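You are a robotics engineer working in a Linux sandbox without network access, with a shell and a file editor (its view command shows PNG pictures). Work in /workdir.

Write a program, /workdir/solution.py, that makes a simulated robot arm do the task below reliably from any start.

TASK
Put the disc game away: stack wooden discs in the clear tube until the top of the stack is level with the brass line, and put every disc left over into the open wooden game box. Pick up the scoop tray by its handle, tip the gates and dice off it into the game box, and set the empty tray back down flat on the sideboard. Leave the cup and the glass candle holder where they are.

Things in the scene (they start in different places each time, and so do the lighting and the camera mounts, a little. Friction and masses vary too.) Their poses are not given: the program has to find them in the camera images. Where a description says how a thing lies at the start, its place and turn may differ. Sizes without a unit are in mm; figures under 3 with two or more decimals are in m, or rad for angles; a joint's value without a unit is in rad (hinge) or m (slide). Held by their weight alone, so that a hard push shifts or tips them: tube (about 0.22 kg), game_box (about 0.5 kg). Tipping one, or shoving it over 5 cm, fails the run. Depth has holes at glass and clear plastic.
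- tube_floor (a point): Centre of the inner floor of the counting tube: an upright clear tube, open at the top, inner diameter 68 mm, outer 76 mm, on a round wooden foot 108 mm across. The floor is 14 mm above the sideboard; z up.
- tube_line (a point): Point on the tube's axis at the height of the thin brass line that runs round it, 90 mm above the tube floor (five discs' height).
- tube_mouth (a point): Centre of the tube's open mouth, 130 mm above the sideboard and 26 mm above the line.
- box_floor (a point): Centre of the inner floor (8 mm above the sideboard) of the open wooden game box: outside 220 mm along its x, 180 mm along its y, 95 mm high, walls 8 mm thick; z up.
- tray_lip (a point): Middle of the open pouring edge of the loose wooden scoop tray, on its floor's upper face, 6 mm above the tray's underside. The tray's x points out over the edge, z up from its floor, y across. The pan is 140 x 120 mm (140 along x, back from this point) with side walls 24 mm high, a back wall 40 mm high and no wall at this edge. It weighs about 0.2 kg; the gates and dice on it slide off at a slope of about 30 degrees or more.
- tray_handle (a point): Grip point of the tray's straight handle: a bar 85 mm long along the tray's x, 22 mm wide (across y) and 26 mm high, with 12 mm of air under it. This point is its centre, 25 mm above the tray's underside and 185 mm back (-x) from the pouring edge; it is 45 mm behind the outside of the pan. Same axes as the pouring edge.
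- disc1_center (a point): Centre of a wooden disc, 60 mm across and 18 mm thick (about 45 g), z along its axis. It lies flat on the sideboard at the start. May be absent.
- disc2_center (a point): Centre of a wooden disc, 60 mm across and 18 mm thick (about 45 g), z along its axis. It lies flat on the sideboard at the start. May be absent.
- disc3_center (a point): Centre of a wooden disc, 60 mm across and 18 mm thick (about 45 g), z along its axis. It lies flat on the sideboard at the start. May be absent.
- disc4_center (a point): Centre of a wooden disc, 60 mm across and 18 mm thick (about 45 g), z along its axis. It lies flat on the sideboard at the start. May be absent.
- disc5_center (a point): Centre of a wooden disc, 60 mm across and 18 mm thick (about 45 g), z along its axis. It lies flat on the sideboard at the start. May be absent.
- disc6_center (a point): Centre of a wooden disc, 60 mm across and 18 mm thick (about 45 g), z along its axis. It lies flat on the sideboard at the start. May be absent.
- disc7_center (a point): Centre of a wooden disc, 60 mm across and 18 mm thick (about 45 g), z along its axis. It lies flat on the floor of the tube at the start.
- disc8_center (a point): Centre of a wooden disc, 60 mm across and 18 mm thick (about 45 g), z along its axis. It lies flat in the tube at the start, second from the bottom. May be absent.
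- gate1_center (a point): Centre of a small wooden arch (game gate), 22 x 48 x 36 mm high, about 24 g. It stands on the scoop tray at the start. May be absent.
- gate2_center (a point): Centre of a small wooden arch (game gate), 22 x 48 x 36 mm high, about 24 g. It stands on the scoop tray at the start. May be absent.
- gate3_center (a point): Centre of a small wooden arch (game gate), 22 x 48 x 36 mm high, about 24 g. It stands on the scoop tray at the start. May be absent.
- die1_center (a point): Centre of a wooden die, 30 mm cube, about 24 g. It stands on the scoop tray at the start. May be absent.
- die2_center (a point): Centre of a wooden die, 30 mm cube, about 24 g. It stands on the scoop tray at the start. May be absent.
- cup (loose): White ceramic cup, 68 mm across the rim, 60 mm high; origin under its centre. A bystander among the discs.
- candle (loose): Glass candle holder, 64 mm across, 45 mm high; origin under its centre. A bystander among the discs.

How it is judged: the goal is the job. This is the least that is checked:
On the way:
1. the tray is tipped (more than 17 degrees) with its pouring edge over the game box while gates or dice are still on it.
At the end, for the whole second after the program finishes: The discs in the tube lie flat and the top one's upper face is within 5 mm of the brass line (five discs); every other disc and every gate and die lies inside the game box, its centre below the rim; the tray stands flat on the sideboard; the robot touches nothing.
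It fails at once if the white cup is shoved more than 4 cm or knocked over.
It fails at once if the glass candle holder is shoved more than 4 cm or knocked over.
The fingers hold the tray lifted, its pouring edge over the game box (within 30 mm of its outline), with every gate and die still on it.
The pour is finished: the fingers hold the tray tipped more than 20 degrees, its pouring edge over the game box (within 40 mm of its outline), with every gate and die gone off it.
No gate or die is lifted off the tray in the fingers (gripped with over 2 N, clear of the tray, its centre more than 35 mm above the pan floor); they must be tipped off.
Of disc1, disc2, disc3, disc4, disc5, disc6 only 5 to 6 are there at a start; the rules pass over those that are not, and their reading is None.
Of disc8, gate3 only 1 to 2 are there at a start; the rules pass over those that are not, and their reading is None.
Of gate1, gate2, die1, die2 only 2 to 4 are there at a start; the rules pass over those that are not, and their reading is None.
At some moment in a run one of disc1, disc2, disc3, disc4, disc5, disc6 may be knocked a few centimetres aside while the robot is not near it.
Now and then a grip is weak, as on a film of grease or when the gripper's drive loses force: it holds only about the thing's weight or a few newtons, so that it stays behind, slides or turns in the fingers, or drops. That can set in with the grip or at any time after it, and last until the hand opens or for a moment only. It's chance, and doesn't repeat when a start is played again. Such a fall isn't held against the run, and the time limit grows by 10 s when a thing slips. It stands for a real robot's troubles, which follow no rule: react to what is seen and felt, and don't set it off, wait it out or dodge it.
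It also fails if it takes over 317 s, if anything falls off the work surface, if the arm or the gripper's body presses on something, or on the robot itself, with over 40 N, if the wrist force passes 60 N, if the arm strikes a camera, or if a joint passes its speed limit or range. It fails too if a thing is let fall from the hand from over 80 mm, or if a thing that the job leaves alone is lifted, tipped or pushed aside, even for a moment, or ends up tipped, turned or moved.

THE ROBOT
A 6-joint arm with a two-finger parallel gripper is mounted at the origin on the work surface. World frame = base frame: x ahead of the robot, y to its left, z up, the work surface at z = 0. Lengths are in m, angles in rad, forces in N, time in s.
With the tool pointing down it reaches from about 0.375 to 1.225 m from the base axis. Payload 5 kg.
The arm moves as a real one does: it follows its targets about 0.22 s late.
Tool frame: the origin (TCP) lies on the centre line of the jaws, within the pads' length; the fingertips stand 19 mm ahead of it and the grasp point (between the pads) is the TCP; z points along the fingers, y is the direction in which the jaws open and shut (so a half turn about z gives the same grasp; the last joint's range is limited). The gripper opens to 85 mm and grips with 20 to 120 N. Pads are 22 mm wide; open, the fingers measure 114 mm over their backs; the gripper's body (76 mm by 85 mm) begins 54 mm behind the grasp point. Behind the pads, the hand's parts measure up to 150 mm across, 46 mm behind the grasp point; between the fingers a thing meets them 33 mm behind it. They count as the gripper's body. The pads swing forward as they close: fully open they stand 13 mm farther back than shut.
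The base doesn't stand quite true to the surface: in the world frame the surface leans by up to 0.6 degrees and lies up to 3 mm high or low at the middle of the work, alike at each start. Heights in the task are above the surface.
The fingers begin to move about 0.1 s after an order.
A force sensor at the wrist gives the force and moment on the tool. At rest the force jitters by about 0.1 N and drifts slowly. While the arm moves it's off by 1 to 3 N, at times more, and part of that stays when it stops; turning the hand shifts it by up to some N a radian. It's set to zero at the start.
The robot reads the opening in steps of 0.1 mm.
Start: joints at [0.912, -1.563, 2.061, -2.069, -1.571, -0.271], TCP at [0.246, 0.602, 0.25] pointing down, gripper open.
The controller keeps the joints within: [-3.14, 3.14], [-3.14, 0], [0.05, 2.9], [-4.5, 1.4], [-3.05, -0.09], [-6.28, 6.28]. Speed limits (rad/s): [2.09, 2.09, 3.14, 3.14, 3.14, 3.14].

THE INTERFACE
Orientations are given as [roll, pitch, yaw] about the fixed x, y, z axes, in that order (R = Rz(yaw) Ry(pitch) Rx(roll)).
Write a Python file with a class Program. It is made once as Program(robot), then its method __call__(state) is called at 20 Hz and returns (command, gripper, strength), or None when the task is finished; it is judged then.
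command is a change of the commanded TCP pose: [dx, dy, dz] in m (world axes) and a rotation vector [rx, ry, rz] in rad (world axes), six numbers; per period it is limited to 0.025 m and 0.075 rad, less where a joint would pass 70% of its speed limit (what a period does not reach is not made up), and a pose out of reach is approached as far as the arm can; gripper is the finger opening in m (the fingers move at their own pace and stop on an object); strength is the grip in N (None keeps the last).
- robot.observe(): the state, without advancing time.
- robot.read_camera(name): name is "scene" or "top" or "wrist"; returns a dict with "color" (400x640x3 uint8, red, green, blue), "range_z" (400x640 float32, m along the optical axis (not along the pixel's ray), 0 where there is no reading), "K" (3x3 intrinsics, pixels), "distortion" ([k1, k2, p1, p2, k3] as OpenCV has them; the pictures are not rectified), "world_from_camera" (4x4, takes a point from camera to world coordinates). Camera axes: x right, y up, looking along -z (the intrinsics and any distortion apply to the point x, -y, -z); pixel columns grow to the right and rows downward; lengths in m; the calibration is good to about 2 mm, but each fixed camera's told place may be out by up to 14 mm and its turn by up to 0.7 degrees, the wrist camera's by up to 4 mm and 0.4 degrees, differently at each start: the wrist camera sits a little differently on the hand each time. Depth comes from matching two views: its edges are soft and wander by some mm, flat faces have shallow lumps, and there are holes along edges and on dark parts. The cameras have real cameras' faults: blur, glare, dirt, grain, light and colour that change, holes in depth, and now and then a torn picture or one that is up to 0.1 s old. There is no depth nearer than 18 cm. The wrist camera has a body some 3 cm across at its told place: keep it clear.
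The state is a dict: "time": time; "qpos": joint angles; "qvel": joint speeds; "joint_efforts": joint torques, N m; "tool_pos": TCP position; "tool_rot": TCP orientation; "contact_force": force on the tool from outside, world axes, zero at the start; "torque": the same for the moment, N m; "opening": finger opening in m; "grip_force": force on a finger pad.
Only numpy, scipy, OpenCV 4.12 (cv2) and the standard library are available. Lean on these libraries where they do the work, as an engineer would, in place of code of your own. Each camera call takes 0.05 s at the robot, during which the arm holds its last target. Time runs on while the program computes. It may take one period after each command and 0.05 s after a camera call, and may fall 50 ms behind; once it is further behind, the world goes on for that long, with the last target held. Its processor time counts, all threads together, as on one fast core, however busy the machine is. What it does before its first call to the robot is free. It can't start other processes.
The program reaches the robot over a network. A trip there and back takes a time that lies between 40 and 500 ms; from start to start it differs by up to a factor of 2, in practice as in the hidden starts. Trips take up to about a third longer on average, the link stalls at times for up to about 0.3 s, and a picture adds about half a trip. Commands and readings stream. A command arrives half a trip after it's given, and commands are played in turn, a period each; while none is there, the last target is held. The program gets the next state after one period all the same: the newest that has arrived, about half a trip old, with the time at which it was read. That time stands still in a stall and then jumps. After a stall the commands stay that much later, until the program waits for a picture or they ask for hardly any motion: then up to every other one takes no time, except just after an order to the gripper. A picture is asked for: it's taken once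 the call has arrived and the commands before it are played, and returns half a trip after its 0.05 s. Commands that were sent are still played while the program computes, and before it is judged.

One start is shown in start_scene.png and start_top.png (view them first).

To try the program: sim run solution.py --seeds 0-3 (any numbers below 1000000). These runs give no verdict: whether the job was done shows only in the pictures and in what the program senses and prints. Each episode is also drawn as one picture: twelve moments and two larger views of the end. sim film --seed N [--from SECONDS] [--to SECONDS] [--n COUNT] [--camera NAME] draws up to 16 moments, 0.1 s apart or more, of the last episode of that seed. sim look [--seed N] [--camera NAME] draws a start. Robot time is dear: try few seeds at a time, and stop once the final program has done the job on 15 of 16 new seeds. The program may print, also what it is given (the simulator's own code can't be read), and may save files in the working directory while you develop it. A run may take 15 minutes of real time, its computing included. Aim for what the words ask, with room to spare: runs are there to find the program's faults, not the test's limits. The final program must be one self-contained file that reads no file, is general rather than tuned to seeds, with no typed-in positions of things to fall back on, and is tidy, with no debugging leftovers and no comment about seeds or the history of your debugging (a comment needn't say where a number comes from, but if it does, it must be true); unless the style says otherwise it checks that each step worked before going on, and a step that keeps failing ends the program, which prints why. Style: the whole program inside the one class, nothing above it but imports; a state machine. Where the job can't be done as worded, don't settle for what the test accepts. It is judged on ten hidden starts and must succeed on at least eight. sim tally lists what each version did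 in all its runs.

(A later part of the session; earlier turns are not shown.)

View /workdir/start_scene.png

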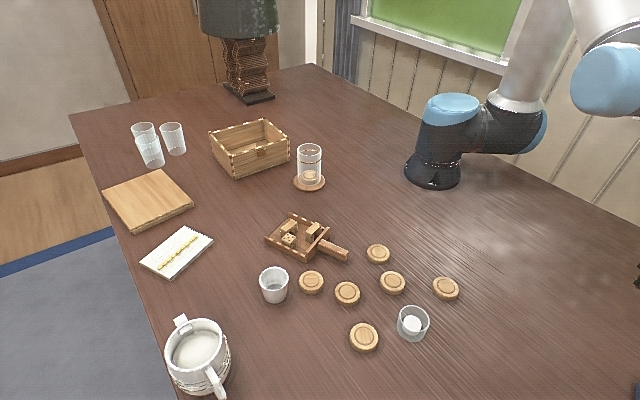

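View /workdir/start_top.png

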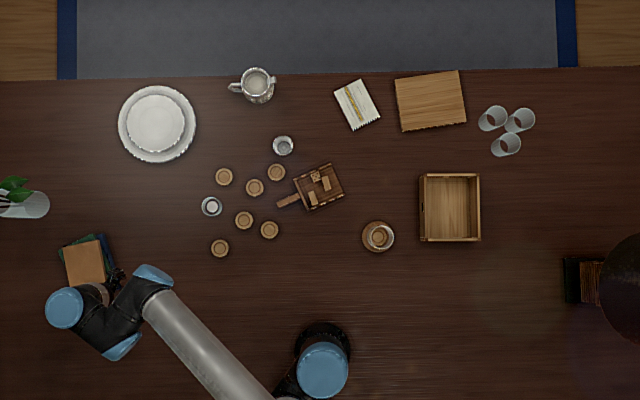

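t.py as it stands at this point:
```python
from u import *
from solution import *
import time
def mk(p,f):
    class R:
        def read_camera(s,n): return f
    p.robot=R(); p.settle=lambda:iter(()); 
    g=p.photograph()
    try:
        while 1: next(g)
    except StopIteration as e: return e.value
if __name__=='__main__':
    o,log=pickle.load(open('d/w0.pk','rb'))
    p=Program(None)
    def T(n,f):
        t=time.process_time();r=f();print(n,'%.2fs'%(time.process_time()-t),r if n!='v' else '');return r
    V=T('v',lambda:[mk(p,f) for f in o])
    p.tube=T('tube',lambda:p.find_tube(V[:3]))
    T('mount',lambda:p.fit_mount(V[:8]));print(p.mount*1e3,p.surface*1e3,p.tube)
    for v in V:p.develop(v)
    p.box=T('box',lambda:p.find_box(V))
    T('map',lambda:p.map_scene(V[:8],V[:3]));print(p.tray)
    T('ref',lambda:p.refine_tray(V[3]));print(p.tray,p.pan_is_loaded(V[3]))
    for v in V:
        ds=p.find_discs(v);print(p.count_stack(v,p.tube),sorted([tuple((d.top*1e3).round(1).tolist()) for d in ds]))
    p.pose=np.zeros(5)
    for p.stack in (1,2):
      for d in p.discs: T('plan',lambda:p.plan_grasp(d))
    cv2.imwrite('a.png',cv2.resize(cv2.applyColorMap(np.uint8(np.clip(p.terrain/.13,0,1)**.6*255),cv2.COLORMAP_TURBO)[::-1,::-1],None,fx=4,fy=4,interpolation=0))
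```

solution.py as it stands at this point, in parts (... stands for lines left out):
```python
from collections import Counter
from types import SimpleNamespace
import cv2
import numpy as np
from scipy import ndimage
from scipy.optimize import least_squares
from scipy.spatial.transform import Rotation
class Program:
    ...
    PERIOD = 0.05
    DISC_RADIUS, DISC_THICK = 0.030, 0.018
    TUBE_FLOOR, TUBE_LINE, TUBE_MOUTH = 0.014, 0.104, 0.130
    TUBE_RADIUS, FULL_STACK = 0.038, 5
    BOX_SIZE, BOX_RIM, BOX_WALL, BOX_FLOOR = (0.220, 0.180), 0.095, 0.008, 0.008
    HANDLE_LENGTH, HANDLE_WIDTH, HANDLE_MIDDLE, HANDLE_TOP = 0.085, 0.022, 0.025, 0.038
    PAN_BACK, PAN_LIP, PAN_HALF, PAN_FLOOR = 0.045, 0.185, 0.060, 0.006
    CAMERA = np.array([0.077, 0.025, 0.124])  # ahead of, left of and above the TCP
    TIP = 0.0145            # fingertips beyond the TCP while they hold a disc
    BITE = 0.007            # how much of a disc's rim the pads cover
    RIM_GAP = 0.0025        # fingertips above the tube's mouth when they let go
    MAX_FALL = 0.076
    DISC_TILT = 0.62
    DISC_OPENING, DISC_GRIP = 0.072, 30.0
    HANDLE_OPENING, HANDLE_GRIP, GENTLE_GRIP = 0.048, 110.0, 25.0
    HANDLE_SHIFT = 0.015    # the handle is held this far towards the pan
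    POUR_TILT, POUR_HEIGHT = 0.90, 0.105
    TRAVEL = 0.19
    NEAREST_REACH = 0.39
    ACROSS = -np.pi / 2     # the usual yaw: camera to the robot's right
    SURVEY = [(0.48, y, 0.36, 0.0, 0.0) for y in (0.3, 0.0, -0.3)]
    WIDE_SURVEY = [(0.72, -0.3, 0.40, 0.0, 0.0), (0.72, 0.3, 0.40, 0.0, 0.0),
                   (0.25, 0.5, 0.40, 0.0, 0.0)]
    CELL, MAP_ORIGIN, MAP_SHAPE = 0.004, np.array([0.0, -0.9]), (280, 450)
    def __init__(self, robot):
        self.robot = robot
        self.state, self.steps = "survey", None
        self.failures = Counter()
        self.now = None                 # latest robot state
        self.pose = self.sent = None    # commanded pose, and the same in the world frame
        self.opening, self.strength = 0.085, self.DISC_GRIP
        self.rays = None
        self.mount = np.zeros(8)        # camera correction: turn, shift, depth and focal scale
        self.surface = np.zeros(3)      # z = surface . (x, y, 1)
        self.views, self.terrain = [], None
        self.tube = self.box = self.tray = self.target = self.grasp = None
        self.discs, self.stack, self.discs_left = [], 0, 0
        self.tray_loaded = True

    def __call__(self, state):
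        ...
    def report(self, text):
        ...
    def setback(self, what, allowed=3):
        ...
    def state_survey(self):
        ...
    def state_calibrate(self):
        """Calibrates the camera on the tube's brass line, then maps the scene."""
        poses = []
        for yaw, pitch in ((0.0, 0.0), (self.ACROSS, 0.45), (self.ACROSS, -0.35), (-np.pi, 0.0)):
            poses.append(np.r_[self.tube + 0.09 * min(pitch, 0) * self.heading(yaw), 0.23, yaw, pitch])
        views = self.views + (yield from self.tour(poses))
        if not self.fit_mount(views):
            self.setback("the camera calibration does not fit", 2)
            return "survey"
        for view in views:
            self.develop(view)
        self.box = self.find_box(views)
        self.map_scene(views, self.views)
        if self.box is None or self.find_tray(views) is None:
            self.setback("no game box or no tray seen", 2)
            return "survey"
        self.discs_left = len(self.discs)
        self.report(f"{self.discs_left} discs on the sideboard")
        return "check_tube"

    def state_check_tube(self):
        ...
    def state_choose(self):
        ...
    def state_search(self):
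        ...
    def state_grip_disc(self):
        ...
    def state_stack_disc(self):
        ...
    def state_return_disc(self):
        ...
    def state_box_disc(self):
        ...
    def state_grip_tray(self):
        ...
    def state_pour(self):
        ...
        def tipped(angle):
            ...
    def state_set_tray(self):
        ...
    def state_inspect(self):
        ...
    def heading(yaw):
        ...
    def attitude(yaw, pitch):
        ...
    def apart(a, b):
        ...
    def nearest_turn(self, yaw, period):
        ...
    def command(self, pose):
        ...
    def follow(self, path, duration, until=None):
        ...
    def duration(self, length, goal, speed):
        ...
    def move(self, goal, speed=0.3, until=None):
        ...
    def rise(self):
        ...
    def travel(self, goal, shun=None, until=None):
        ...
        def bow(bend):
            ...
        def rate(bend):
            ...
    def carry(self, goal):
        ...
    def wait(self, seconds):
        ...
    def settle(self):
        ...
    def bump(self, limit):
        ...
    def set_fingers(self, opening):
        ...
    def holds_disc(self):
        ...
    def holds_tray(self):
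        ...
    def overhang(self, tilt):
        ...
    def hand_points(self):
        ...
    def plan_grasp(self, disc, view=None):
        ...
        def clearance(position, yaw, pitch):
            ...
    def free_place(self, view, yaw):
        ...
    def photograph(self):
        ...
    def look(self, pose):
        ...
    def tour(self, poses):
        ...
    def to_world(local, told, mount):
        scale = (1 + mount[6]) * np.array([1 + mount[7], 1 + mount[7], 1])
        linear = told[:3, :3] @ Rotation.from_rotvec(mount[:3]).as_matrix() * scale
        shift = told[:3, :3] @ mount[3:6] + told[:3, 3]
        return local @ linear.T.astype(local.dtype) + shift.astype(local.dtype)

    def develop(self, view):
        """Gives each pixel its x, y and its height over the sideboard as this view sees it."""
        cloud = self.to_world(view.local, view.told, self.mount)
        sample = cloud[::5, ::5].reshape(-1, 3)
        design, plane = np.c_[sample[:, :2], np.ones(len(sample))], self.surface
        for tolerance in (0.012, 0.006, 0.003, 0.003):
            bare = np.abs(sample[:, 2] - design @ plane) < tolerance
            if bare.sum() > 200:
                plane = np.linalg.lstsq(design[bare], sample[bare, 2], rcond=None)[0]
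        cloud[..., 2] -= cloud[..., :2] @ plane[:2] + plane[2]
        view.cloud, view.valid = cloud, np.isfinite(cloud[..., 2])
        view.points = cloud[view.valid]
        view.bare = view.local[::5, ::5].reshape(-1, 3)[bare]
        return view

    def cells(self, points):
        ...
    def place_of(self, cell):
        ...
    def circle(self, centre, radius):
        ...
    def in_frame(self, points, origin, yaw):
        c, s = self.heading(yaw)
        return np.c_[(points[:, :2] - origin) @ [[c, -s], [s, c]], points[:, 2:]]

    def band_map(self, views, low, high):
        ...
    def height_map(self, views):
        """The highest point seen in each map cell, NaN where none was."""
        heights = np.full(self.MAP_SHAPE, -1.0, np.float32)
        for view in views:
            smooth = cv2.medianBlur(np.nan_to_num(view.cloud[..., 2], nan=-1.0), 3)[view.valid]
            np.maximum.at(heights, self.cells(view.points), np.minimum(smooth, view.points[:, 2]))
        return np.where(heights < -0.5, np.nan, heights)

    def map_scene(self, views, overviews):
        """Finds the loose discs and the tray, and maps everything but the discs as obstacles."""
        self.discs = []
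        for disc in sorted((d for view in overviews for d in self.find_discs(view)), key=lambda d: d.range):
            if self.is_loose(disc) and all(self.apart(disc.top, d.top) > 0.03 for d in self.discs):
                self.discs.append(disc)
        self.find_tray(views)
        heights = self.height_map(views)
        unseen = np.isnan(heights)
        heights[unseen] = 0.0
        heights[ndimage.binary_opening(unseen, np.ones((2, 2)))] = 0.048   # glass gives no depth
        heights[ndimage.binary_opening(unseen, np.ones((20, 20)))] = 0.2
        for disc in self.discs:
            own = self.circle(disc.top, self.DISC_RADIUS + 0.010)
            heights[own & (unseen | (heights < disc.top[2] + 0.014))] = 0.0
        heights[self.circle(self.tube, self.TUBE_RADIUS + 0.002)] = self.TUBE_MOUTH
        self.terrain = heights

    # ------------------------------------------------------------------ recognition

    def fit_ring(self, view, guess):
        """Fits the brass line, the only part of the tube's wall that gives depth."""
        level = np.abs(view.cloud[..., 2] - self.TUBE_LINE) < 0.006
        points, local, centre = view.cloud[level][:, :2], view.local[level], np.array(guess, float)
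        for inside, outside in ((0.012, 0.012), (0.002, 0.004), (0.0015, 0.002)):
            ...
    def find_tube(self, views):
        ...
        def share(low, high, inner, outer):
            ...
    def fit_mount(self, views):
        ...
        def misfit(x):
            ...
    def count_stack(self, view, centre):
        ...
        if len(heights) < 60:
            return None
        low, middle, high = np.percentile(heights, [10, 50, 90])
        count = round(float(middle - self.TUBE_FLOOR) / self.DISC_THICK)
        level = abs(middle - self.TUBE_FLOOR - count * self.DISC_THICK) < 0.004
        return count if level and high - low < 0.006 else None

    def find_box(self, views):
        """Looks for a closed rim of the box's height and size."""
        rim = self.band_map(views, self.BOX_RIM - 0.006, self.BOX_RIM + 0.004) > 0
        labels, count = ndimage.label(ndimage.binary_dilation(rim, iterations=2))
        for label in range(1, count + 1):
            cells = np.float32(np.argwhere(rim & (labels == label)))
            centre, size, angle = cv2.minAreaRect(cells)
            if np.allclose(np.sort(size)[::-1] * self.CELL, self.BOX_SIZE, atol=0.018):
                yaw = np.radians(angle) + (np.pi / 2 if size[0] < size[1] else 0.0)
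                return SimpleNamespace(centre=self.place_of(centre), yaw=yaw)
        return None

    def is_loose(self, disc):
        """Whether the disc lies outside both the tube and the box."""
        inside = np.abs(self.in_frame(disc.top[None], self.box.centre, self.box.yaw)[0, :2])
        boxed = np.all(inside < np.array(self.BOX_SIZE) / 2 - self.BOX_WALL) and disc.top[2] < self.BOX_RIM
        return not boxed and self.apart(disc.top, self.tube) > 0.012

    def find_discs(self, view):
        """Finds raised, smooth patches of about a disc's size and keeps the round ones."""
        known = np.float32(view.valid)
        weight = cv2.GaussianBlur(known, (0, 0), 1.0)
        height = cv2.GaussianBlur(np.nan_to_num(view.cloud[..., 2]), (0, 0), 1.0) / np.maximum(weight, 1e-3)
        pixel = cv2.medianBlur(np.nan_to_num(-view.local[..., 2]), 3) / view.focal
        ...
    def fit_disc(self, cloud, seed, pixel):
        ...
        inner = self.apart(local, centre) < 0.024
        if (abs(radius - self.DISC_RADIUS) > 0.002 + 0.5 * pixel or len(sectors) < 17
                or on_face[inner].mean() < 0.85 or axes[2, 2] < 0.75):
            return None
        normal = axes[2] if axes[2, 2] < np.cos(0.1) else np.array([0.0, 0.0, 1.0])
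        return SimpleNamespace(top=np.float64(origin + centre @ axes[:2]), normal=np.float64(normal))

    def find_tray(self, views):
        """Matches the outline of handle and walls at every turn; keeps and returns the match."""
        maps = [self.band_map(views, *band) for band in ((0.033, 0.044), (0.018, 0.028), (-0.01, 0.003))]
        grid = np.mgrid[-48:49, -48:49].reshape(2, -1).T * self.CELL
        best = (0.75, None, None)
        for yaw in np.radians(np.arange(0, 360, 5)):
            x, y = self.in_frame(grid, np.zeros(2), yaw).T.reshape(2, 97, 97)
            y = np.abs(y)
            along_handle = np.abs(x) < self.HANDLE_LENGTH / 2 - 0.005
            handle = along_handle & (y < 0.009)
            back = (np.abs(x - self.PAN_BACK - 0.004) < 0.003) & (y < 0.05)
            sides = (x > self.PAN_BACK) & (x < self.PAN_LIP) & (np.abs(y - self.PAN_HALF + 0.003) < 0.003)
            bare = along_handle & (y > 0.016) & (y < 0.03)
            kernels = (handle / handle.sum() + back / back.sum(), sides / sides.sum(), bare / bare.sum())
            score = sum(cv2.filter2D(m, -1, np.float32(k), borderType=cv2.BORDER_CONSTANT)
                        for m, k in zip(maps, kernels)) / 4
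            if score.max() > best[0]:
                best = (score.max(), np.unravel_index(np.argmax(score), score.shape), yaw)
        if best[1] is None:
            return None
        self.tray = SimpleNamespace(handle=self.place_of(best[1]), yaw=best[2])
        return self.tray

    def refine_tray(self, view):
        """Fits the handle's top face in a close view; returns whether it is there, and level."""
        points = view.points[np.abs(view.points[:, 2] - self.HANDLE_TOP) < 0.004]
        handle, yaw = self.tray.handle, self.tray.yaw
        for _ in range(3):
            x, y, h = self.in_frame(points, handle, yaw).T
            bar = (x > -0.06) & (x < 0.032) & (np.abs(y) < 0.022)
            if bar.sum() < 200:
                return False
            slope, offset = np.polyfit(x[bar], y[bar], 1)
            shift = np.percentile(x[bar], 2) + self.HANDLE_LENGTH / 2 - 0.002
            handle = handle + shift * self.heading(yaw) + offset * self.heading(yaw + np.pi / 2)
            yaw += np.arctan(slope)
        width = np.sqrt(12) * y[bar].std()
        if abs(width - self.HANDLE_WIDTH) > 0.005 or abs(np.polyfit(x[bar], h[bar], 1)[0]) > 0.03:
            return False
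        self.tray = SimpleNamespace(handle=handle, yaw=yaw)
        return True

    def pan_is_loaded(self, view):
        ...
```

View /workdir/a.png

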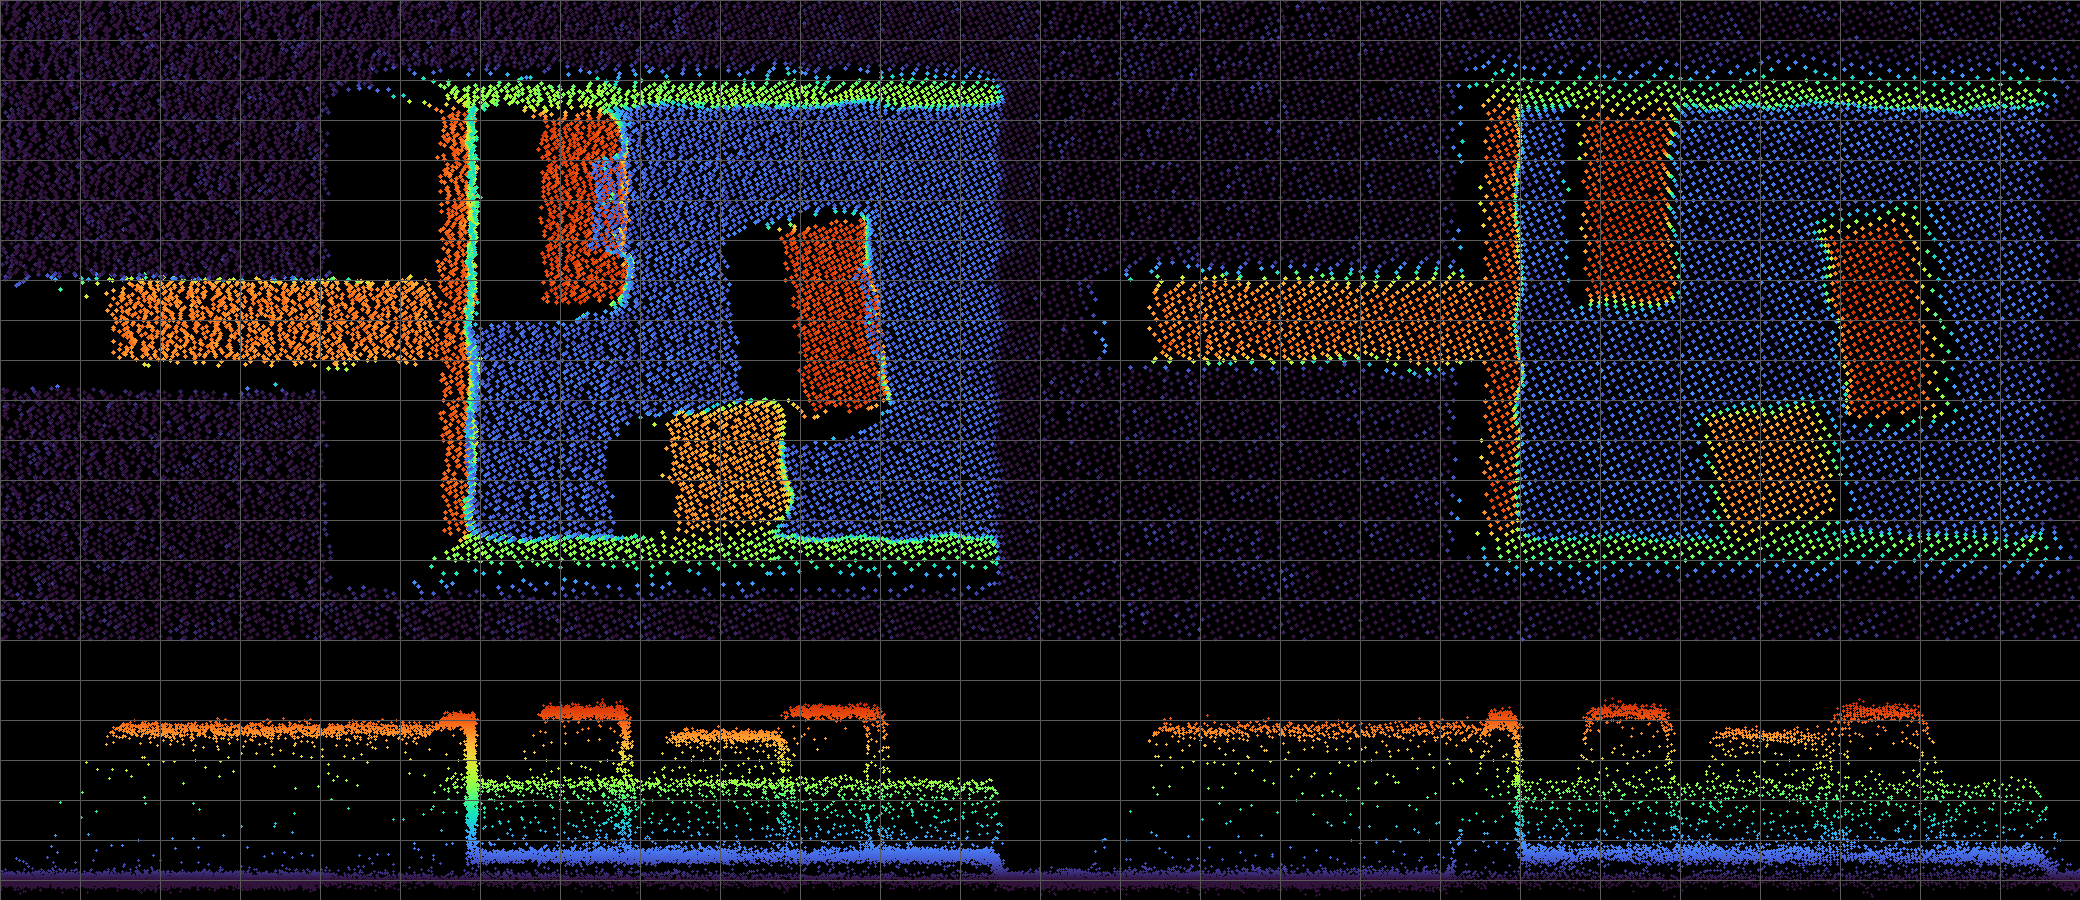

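```bash
cd /workdir; wc -l solution.py; cat > t2.py <<'E'
from t import *
o,log=pickle.load(open('d/w0.pk','rb'))
p=Program(None);V=[mk(p,f) for f in o];p.tube=p.find_tube(V[:3]);p.fit_mount(V[:8])
for v in V:p.develop(v)
m=sum(p.band_map([v],.089,.099) for v in V)
cv2.imwrite('a.png',cv2.resize(np.uint8(np.clip((m>0)*60+m*30,0,255))[::-1,::-1],None,fx=4,fy=4,interpolation=0))
E
python3 t2.py
```

View /workdir/a.png

```text
826 solution.py
```

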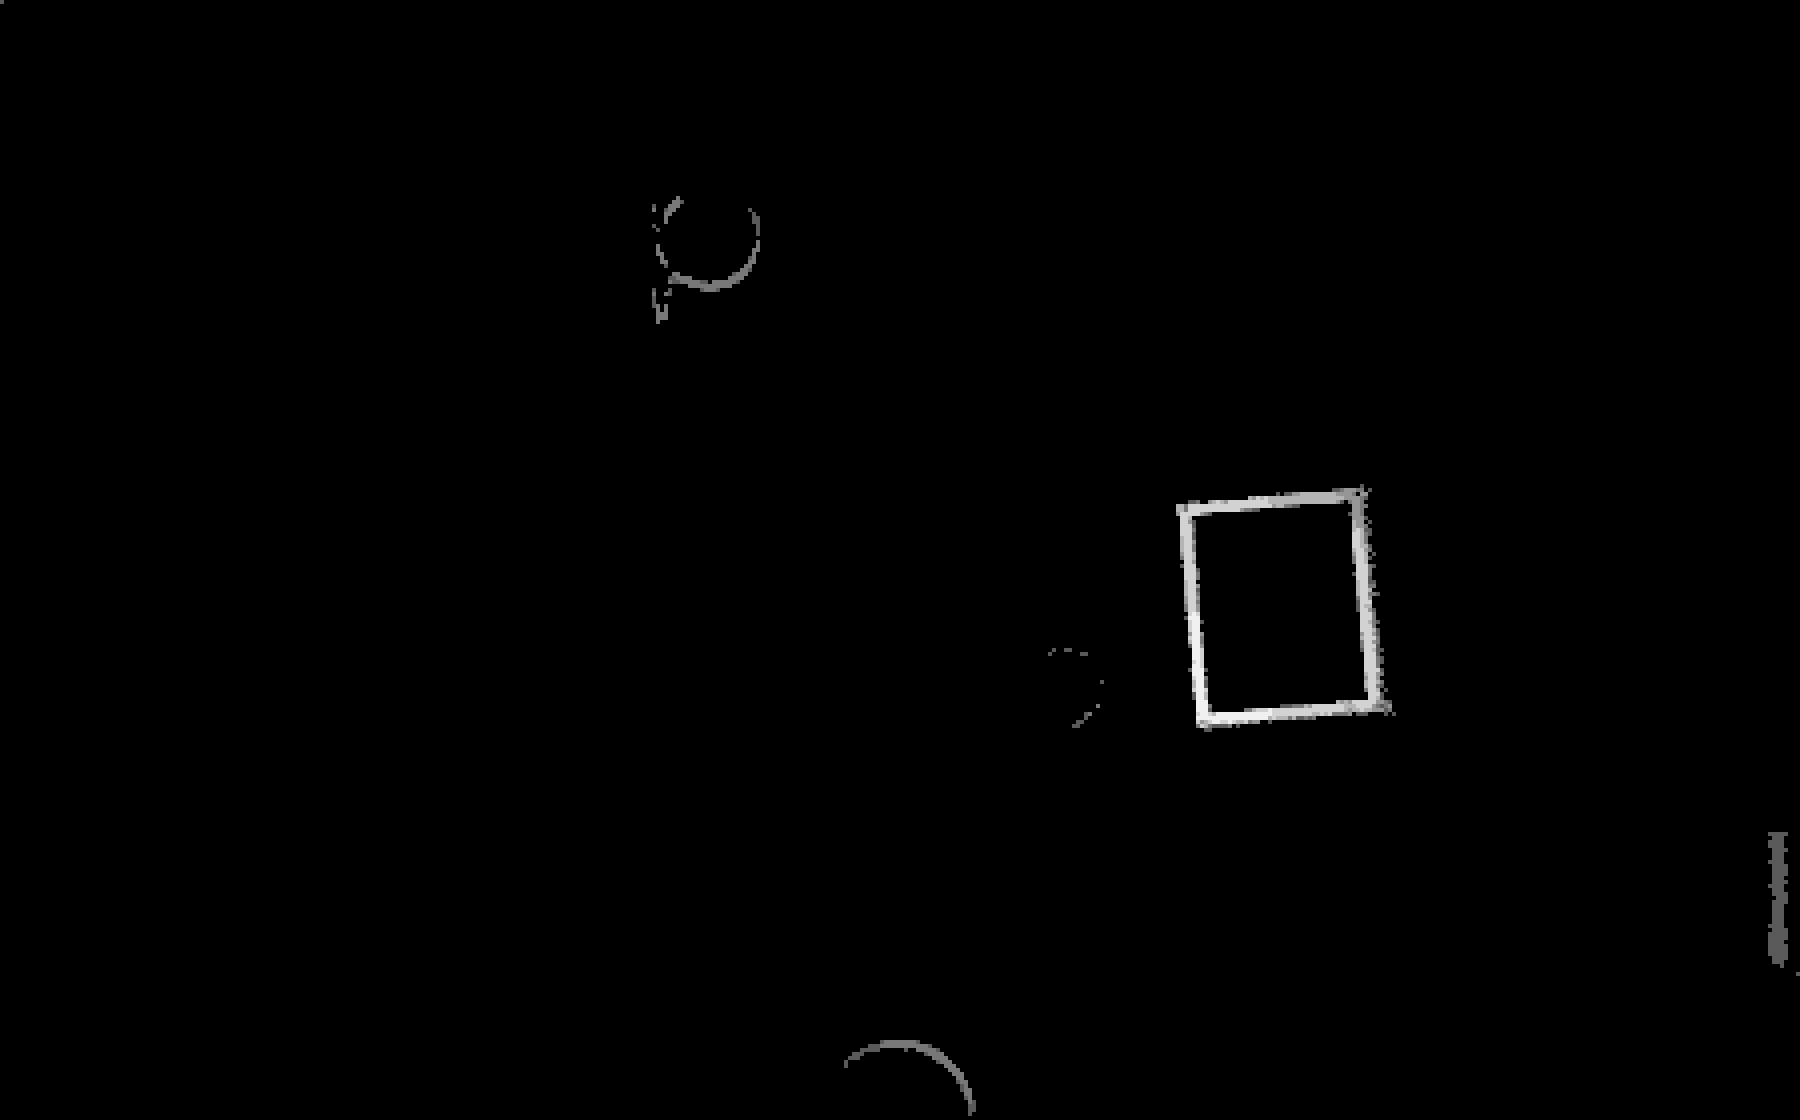

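```bash
cd /workdir; python3 - <<'E'
s=open('solution.py').read()
a=s.index('    def find_box');b=s.index('    def is_loose')
s=s[:a]+'''    def find_box(self, views):
        """Looks for a closed rim of the box's height and fits the box's outline to it."""
        votes = sum(self.band_map([view], self.BOX_RIM - 0.005, self.BOX_RIM + 0.003) for view in views)
        labels, count = ndimage.label(ndimage.binary_dilation(votes > 0, iterations=2))
        mid_wall = (np.array(self.BOX_SIZE) - self.BOX_WALL) / 2
        for label in range(1, count + 1):
            cells = np.argwhere((votes > 0) & (labels == label))
            centre, size, angle = cv2.minAreaRect(np.float32(cells))
            if not np.allclose(np.sort(size)[::-1] * self.CELL, np.add(self.BOX_SIZE, 0.02), atol=0.04):
                continue
            rim = self.place_of(np.repeat(cells, votes[tuple(cells.T)].astype(int), axis=0))
            guess = np.r_[self.place_of(centre), np.radians(angle + 90 * (size[0] < size[1]))]
            fit = least_squares(lambda p: (np.abs(self.in_frame(rim, p[:2], p[2])) - mid_wall).max(1),
                                guess, loss="soft_l1", f_scale=0.003)
            if np.mean(np.abs(fit.fun) < self.BOX_WALL) > 0.8:
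                return SimpleNamespace(centre=fit.x[:2], yaw=fit.x[2])
        return None

'''+s[b:]
s=s.replace('''        self.map_scene(views, self.views)
        if self.box is None or self.find_tray(views) is None:
''','''        if self.box is not None:
            self.map_scene(views, self.views)
        if self.box is None or self.tray is None:
''')
open('solution.py','w').write(s)
E
python3 t.py
```

View /workdir/a.png

```text
v 3.51s 
tube 0.12s [ 0.42931242 -0.16514725]
mount 0.76s True
[ 2.26521422 -7.38412096  3.04979742 -2.29800889  1.23440374 -2.48957573
  0.23170799  2.78948583] [ 6.72497532 -3.06841548 -7.00588207] [ 0.43093969 -0.16573469]
box 0.03s namespace(centre=array([ 0.5107074 , -0.38132734]), yaw=np.float64(0.09059264443204681))
map 7.22s None
namespace(handle=array([0.584, 0.064]), yaw=np.float64(4.276056667386108))
ref 0.00s True
namespace(handle=array([0.58273319, 0.0576306 ]), yaw=np.float64(4.2497454127813565)) True
None [(449.0, 63.3, 18.5), (467.3, 176.7, 18.4), (540.4, 244.6, 18.4), (541.1, 339.3, 18.3), (602.5, 164.7, 18.4), (638.3, 294.7, 18.3)]
2 [(448.2, 62.8, 18.2), (466.7, 176.5, 18.3), (539.9, 244.0, 18.5), (541.7, 338.2, 18.4), (601.8, 164.1, 18.4), (638.5, 293.8, 18.5)]
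2 [(449.4, 61.2, 18.4), (466.1, 175.5, 18.5), (539.3, 242.6, 18.3), (540.8, 337.6, 18.3), (601.3, 163.8, 18.6), (639.2, 293.4, 18.4)]
2 [(448.7, 61.7, 18.5), (466.8, 176.0, 18.2), (539.3, 243.3, 18.5), (602.0, 164.3, 18.4)]
2 []
2 [(448.8, 61.6, 18.4), (466.9, 175.8, 18.3), (539.3, 242.9, 18.2), (540.8, 337.6, 18.5)]
2 [(447.7, 61.8, 18.4)]
2 [(432.7, -167.3, 50.4)]
None [(448.8, 63.1, 18.4), (466.5, 176.8, 18.3), (540.1, 244.7, 18.4), (540.8, 339.1, 18.3), (602.1, 164.8, 18.4), (638.4, 294.4, 18.3)]
None [(448.9, 63.4, 18.4), (466.5, 176.7, 18.4), (539.7, 244.6, 18.4), (541.2, 339.5, 18.4), (602.2, 165.2, 18.4), (638.8, 294.7, 18.4)]
plan 1.08s namespace(pose=array([ 0.54038971,  0.25299953,  0.02317836, -1.57079633, -0.62      ]), tilt=0.62, clearance=np.float32(0.0235752), merit=np.float64(0.022))
plan 0.18s namespace(pose=array([ 0.5443688 ,  0.34704156,  0.02311422, -1.96349541, -0.62      ]), tilt=0.62, clearance=np.float32(0.014799999), merit=np.float64(0.013621901828051602))
plan 0.07s namespace(pose=array([ 0.44705744,  0.07117788,  0.02302882, -1.43989663, -0.62      ]), tilt=0.62, clearance=np.float32(0.012387601), merit=np.float64(0.011994901645680598))
plan 0.05s namespace(pose=array([ 0.6382881 ,  0.30317194,  0.02310185, -1.57079633, -0.62      ]), tilt=0.62, clearance=np.float32(0.0195752), merit=np.float64(0.019575199112296104))
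plan 0.05s namespace(pose=array([ 0.46729649,  0.18514031,  0.02318255, -1.57079633, -0.62      ]), tilt=0.62, clearance=np.float32(0.014787599), merit=np.float64(0.014787599444389343))
plan 0.05s namespace(pose=array([ 0.60355726,  0.17302152,  0.02320036, -1.70169602, -0.62      ]), tilt=0.62, clearance=np.float32(0.0227876), merit=np.float64(0.021607300918301275))
plan 0.05s namespace(pose=array([ 0.54038971,  0.24457452,  0.02587712, -1.57079633,  0.        ]), tilt=0.0, clearance=np.float32(0.024362799), merit=np.float64(0.022))
plan 0.05s namespace(pose=array([ 0.54114468,  0.33925787,  0.02581298, -1.70169602,  0.        ]), tilt=0.0, clearance=np.float32(0.0235752), merit=np.float64(0.021607300918301275))
plan 0.06s namespace(pose=array([ 0.44815713,  0.06282494,  0.02572758, -1.04719755,  0.        ]), tilt=0.0, clearance=np.float32(0.0235876), merit=np.float64(0.020429203673205103))
plan 0.06s namespace(pose=array([ 0.6382881 ,  0.29474693,  0.02580062, -1.57079633,  0.        ]), tilt=0.0, clearance=np.float32(0.0227876), merit=np.float64(0.022))
plan 0.05s namespace(pose=array([ 0.46729649,  0.1767153 ,  0.02588131, -1.57079633,  0.        ]), tilt=0.0, clearance=np.float32(0.0299628), merit=np.float64(0.022))
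plan 0.05s namespace(pose=array([ 0.60245757,  0.16466859,  0.02589912, -1.57079633,  0.        ]), tilt=0.0, clearance=np.float32(0.0387876), merit=np.float64(0.022))
```

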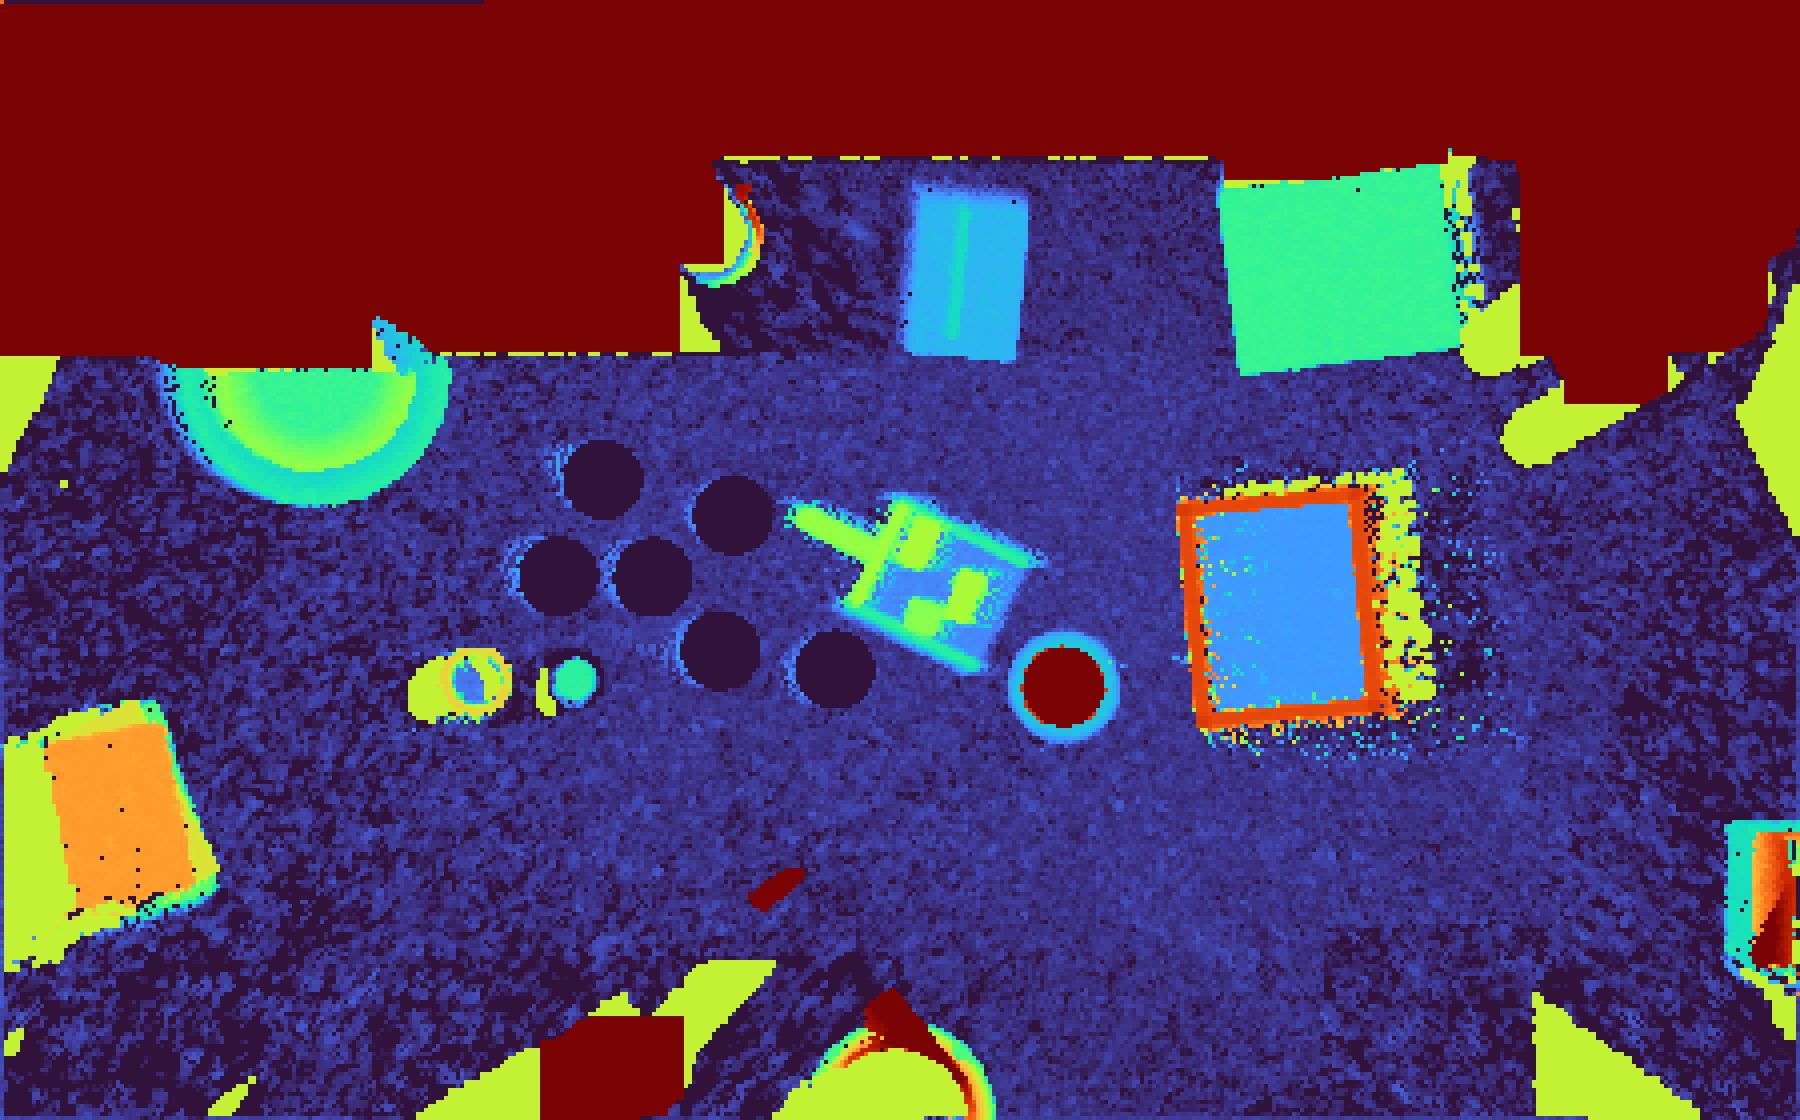

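```bash
cd /workdir; python3 - <<'E'
s=open('solution.py').read()
def rep(a,b):
    global s
    assert s.count(a)==1,a
    s=s.replace(a,b)
def between(a,b,new):
    global s
    i=s.index(a);j=s.index(b);s=s[:i]+new+s[j:]
rep('''        self.robot = robot
''','''        cv2.setNumThreads(1)
        self.robot = robot
''')
rep('''        return local @ linear.T.astype(local.dtype) + shift.astype(local.dtype)
''','''        return cv2.transform(local.reshape(1, -1, 3), np.c_[linear, shift]).reshape(local.shape)
''')
rep('''        cloud[..., 2] -= cloud[..., :2] @ plane[:2] + plane[2]
''','''        cloud[..., 2] -= plane[0] * cloud[..., 0] + plane[1] * cloud[..., 1] + plane[2]
''')
rep('''        return np.c_[(points[:, :2] - origin) @ [[c, -s], [s, c]], points[:, 2:]]
''','''        x, y = (points[:, :2] - origin).T
        return np.c_[c * x + s * y, c * y - s * x, points[:, 2:]]
''')
between('    def map_scene','    # ------------------------------------------------------------------ recognition','''    def seen_through(self, view, level):
        """The map cells through which, at this level, all the view's rays went on downwards."""
        eye = self.to_world(np.zeros(3), view.told, self.mount)
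        rays = self.to_world(self.rays, view.told, self.mount) - eye
        cells = self.cells(eye + rays * ((level - eye[2]) / np.minimum(rays[..., 2:], -0.1)))
        passed = cv2.medianBlur(np.uint8(view.cloud[..., 2] < level), 3) > 0
        clear = np.zeros(self.MAP_SHAPE, bool)
        clear[cells[0][passed], cells[1][passed]] = True
        clear[cells[0][~passed], cells[1][~passed]] = False
        return clear

    def map_scene(self, views, overviews):
        """Finds the loose discs and the tray, and maps everything but the discs as obstacles."""
        self.discs = []
        for disc in sorted((d for view in overviews for d in self.find_discs(view)), key=lambda d: d.range):
            if self.is_loose(disc) and all(self.apart(disc.top, d.top) > 0.03 for d in self.discs):
                self.discs.append(disc)
        self.find_tray(views)
        heights = self.height_map(views)
        heights[ndimage.binary_opening(np.isnan(heights), np.ones((20, 20)))] = 0.2
        heights = np.nan_to_num(heights)
        # Glass gives no depth: it shows as space that no view could look through.
        opaque = ~np.any([self.seen_through(view, 0.032) for view in views], axis=0)
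        heights[opaque & (heights < 0.028)] = 0.048
        for disc in self.discs:
            heights[self.circle(disc.top, self.DISC_RADIUS + 0.008) & (heights < disc.top[2] + 0.014)] = 0.0
        heights[self.circle(self.tube, self.TUBE_RADIUS + 0.002)] = self.TUBE_MOUTH
        self.terrain = heights

''')
between('    def find_tray','    def refine_tray','''    def find_tray(self, views):
        """Matches the outline of handle and walls at every turn; keeps and returns the match."""
        high, middle, bare = (self.band_map(views, *band)
                              for band in ((0.033, 0.044), (0.018, 0.028), (-0.01, 0.003)))
        places = self.place_of(np.argwhere(ndimage.binary_erosion(high, np.ones((3, 3)))
                                           & ndimage.binary_dilation(bare, iterations=4)))
        if len(places) == 0:
            return None
        along_handle = np.linspace(-0.038, 0.038, 9)
        parts = [(high, along_handle, (-0.007, 0.007)),
                 (high, [self.PAN_BACK + 0.004], np.linspace(-0.05, 0.05, 11)),
                 (middle, np.linspace(0.06, 0.18, 9), (0.003 - self.PAN_HALF, self.PAN_HALF - 0.003)),
                 (bare, along_handle[:-1], (-0.019, 0.019))]
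        best, match = 0.8, None
        for yaw in np.radians(np.arange(0, 360, 4)):
            score = 0.0
            for marks, xs, ys in parts:
                offsets = self.in_frame(np.array([(x, y) for x in xs for y in ys]), np.zeros(2), -yaw)
                score = score + marks[self.cells(places[:, None] + offsets)].mean(1) / len(parts)
            if score.max() > best:
                best, match = score.max(), SimpleNamespace(handle=places[np.argmax(score)], yaw=yaw)
        self.tray = match or self.tray
        return match

''')
open('solution.py','w').write(s)
E
OPENBLAS_NUM_THREADS=1 python3 t.py | grep -v ^plan
```

View /workdir/a.png

```text
v 4.24s 
tube 0.25s [ 0.42931241 -0.16514725]
mount 0.29s True
[ 2.2652142  -7.38412096  3.04979742 -2.29800888  1.23440374 -2.48957572
  0.23170802  2.78948578] [ 6.72497532 -3.06841548 -7.00588207] [ 0.43093969 -0.16573469]
box 0.03s namespace(centre=array([ 0.5107074 , -0.38132734]), yaw=np.float64(0.090592644465572))
map 1.39s None
namespace(handle=array([0.584, 0.06 ]), yaw=np.float64(4.258603374866164))
ref 0.00s True
namespace(handle=array([0.5827332 , 0.05763064]), yaw=np.float64(4.249743542737779)) True
None [(449.0, 63.3, 18.5), (467.3, 176.7, 18.4), (540.4, 244.6, 18.4), (541.1, 339.3, 18.3), (602.5, 164.7, 18.4), (638.3, 294.7, 18.3)]
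2 [(448.2, 62.8, 18.2), (466.7, 176.5, 18.3), (539.9, 244.0, 18.5), (541.7, 338.2, 18.4), (601.8, 164.1, 18.4), (638.5, 293.8, 18.5)]
2 [(449.4, 61.2, 18.4), (466.1, 175.5, 18.5), (539.3, 242.6, 18.3), (540.8, 337.6, 18.3), (601.3, 163.8, 18.6), (639.2, 293.4, 18.4)]
2 [(448.7, 61.7, 18.5), (466.8, 176.0, 18.2), (539.3, 243.3, 18.5), (602.0, 164.3, 18.4)]
2 []
2 [(448.8, 61.6, 18.4), (466.9, 175.8, 18.3), (539.3, 242.9, 18.2), (540.8, 337.6, 18.5)]
2 [(447.7, 61.8, 18.4)]
2 [(432.7, -167.3, 50.4)]
None [(448.8, 63.1, 18.4), (466.5, 176.8, 18.3), (540.1, 244.7, 18.4), (540.8, 339.1, 18.3), (602.1, 164.8, 18.4), (638.4, 294.4, 18.3)]
None [(448.9, 63.4, 18.4), (466.5, 176.7, 18.4), (539.7, 244.6, 18.4), (541.2, 339.5, 18.4), (602.2, 165.2, 18.4), (638.8, 294.7, 18.4)]
```

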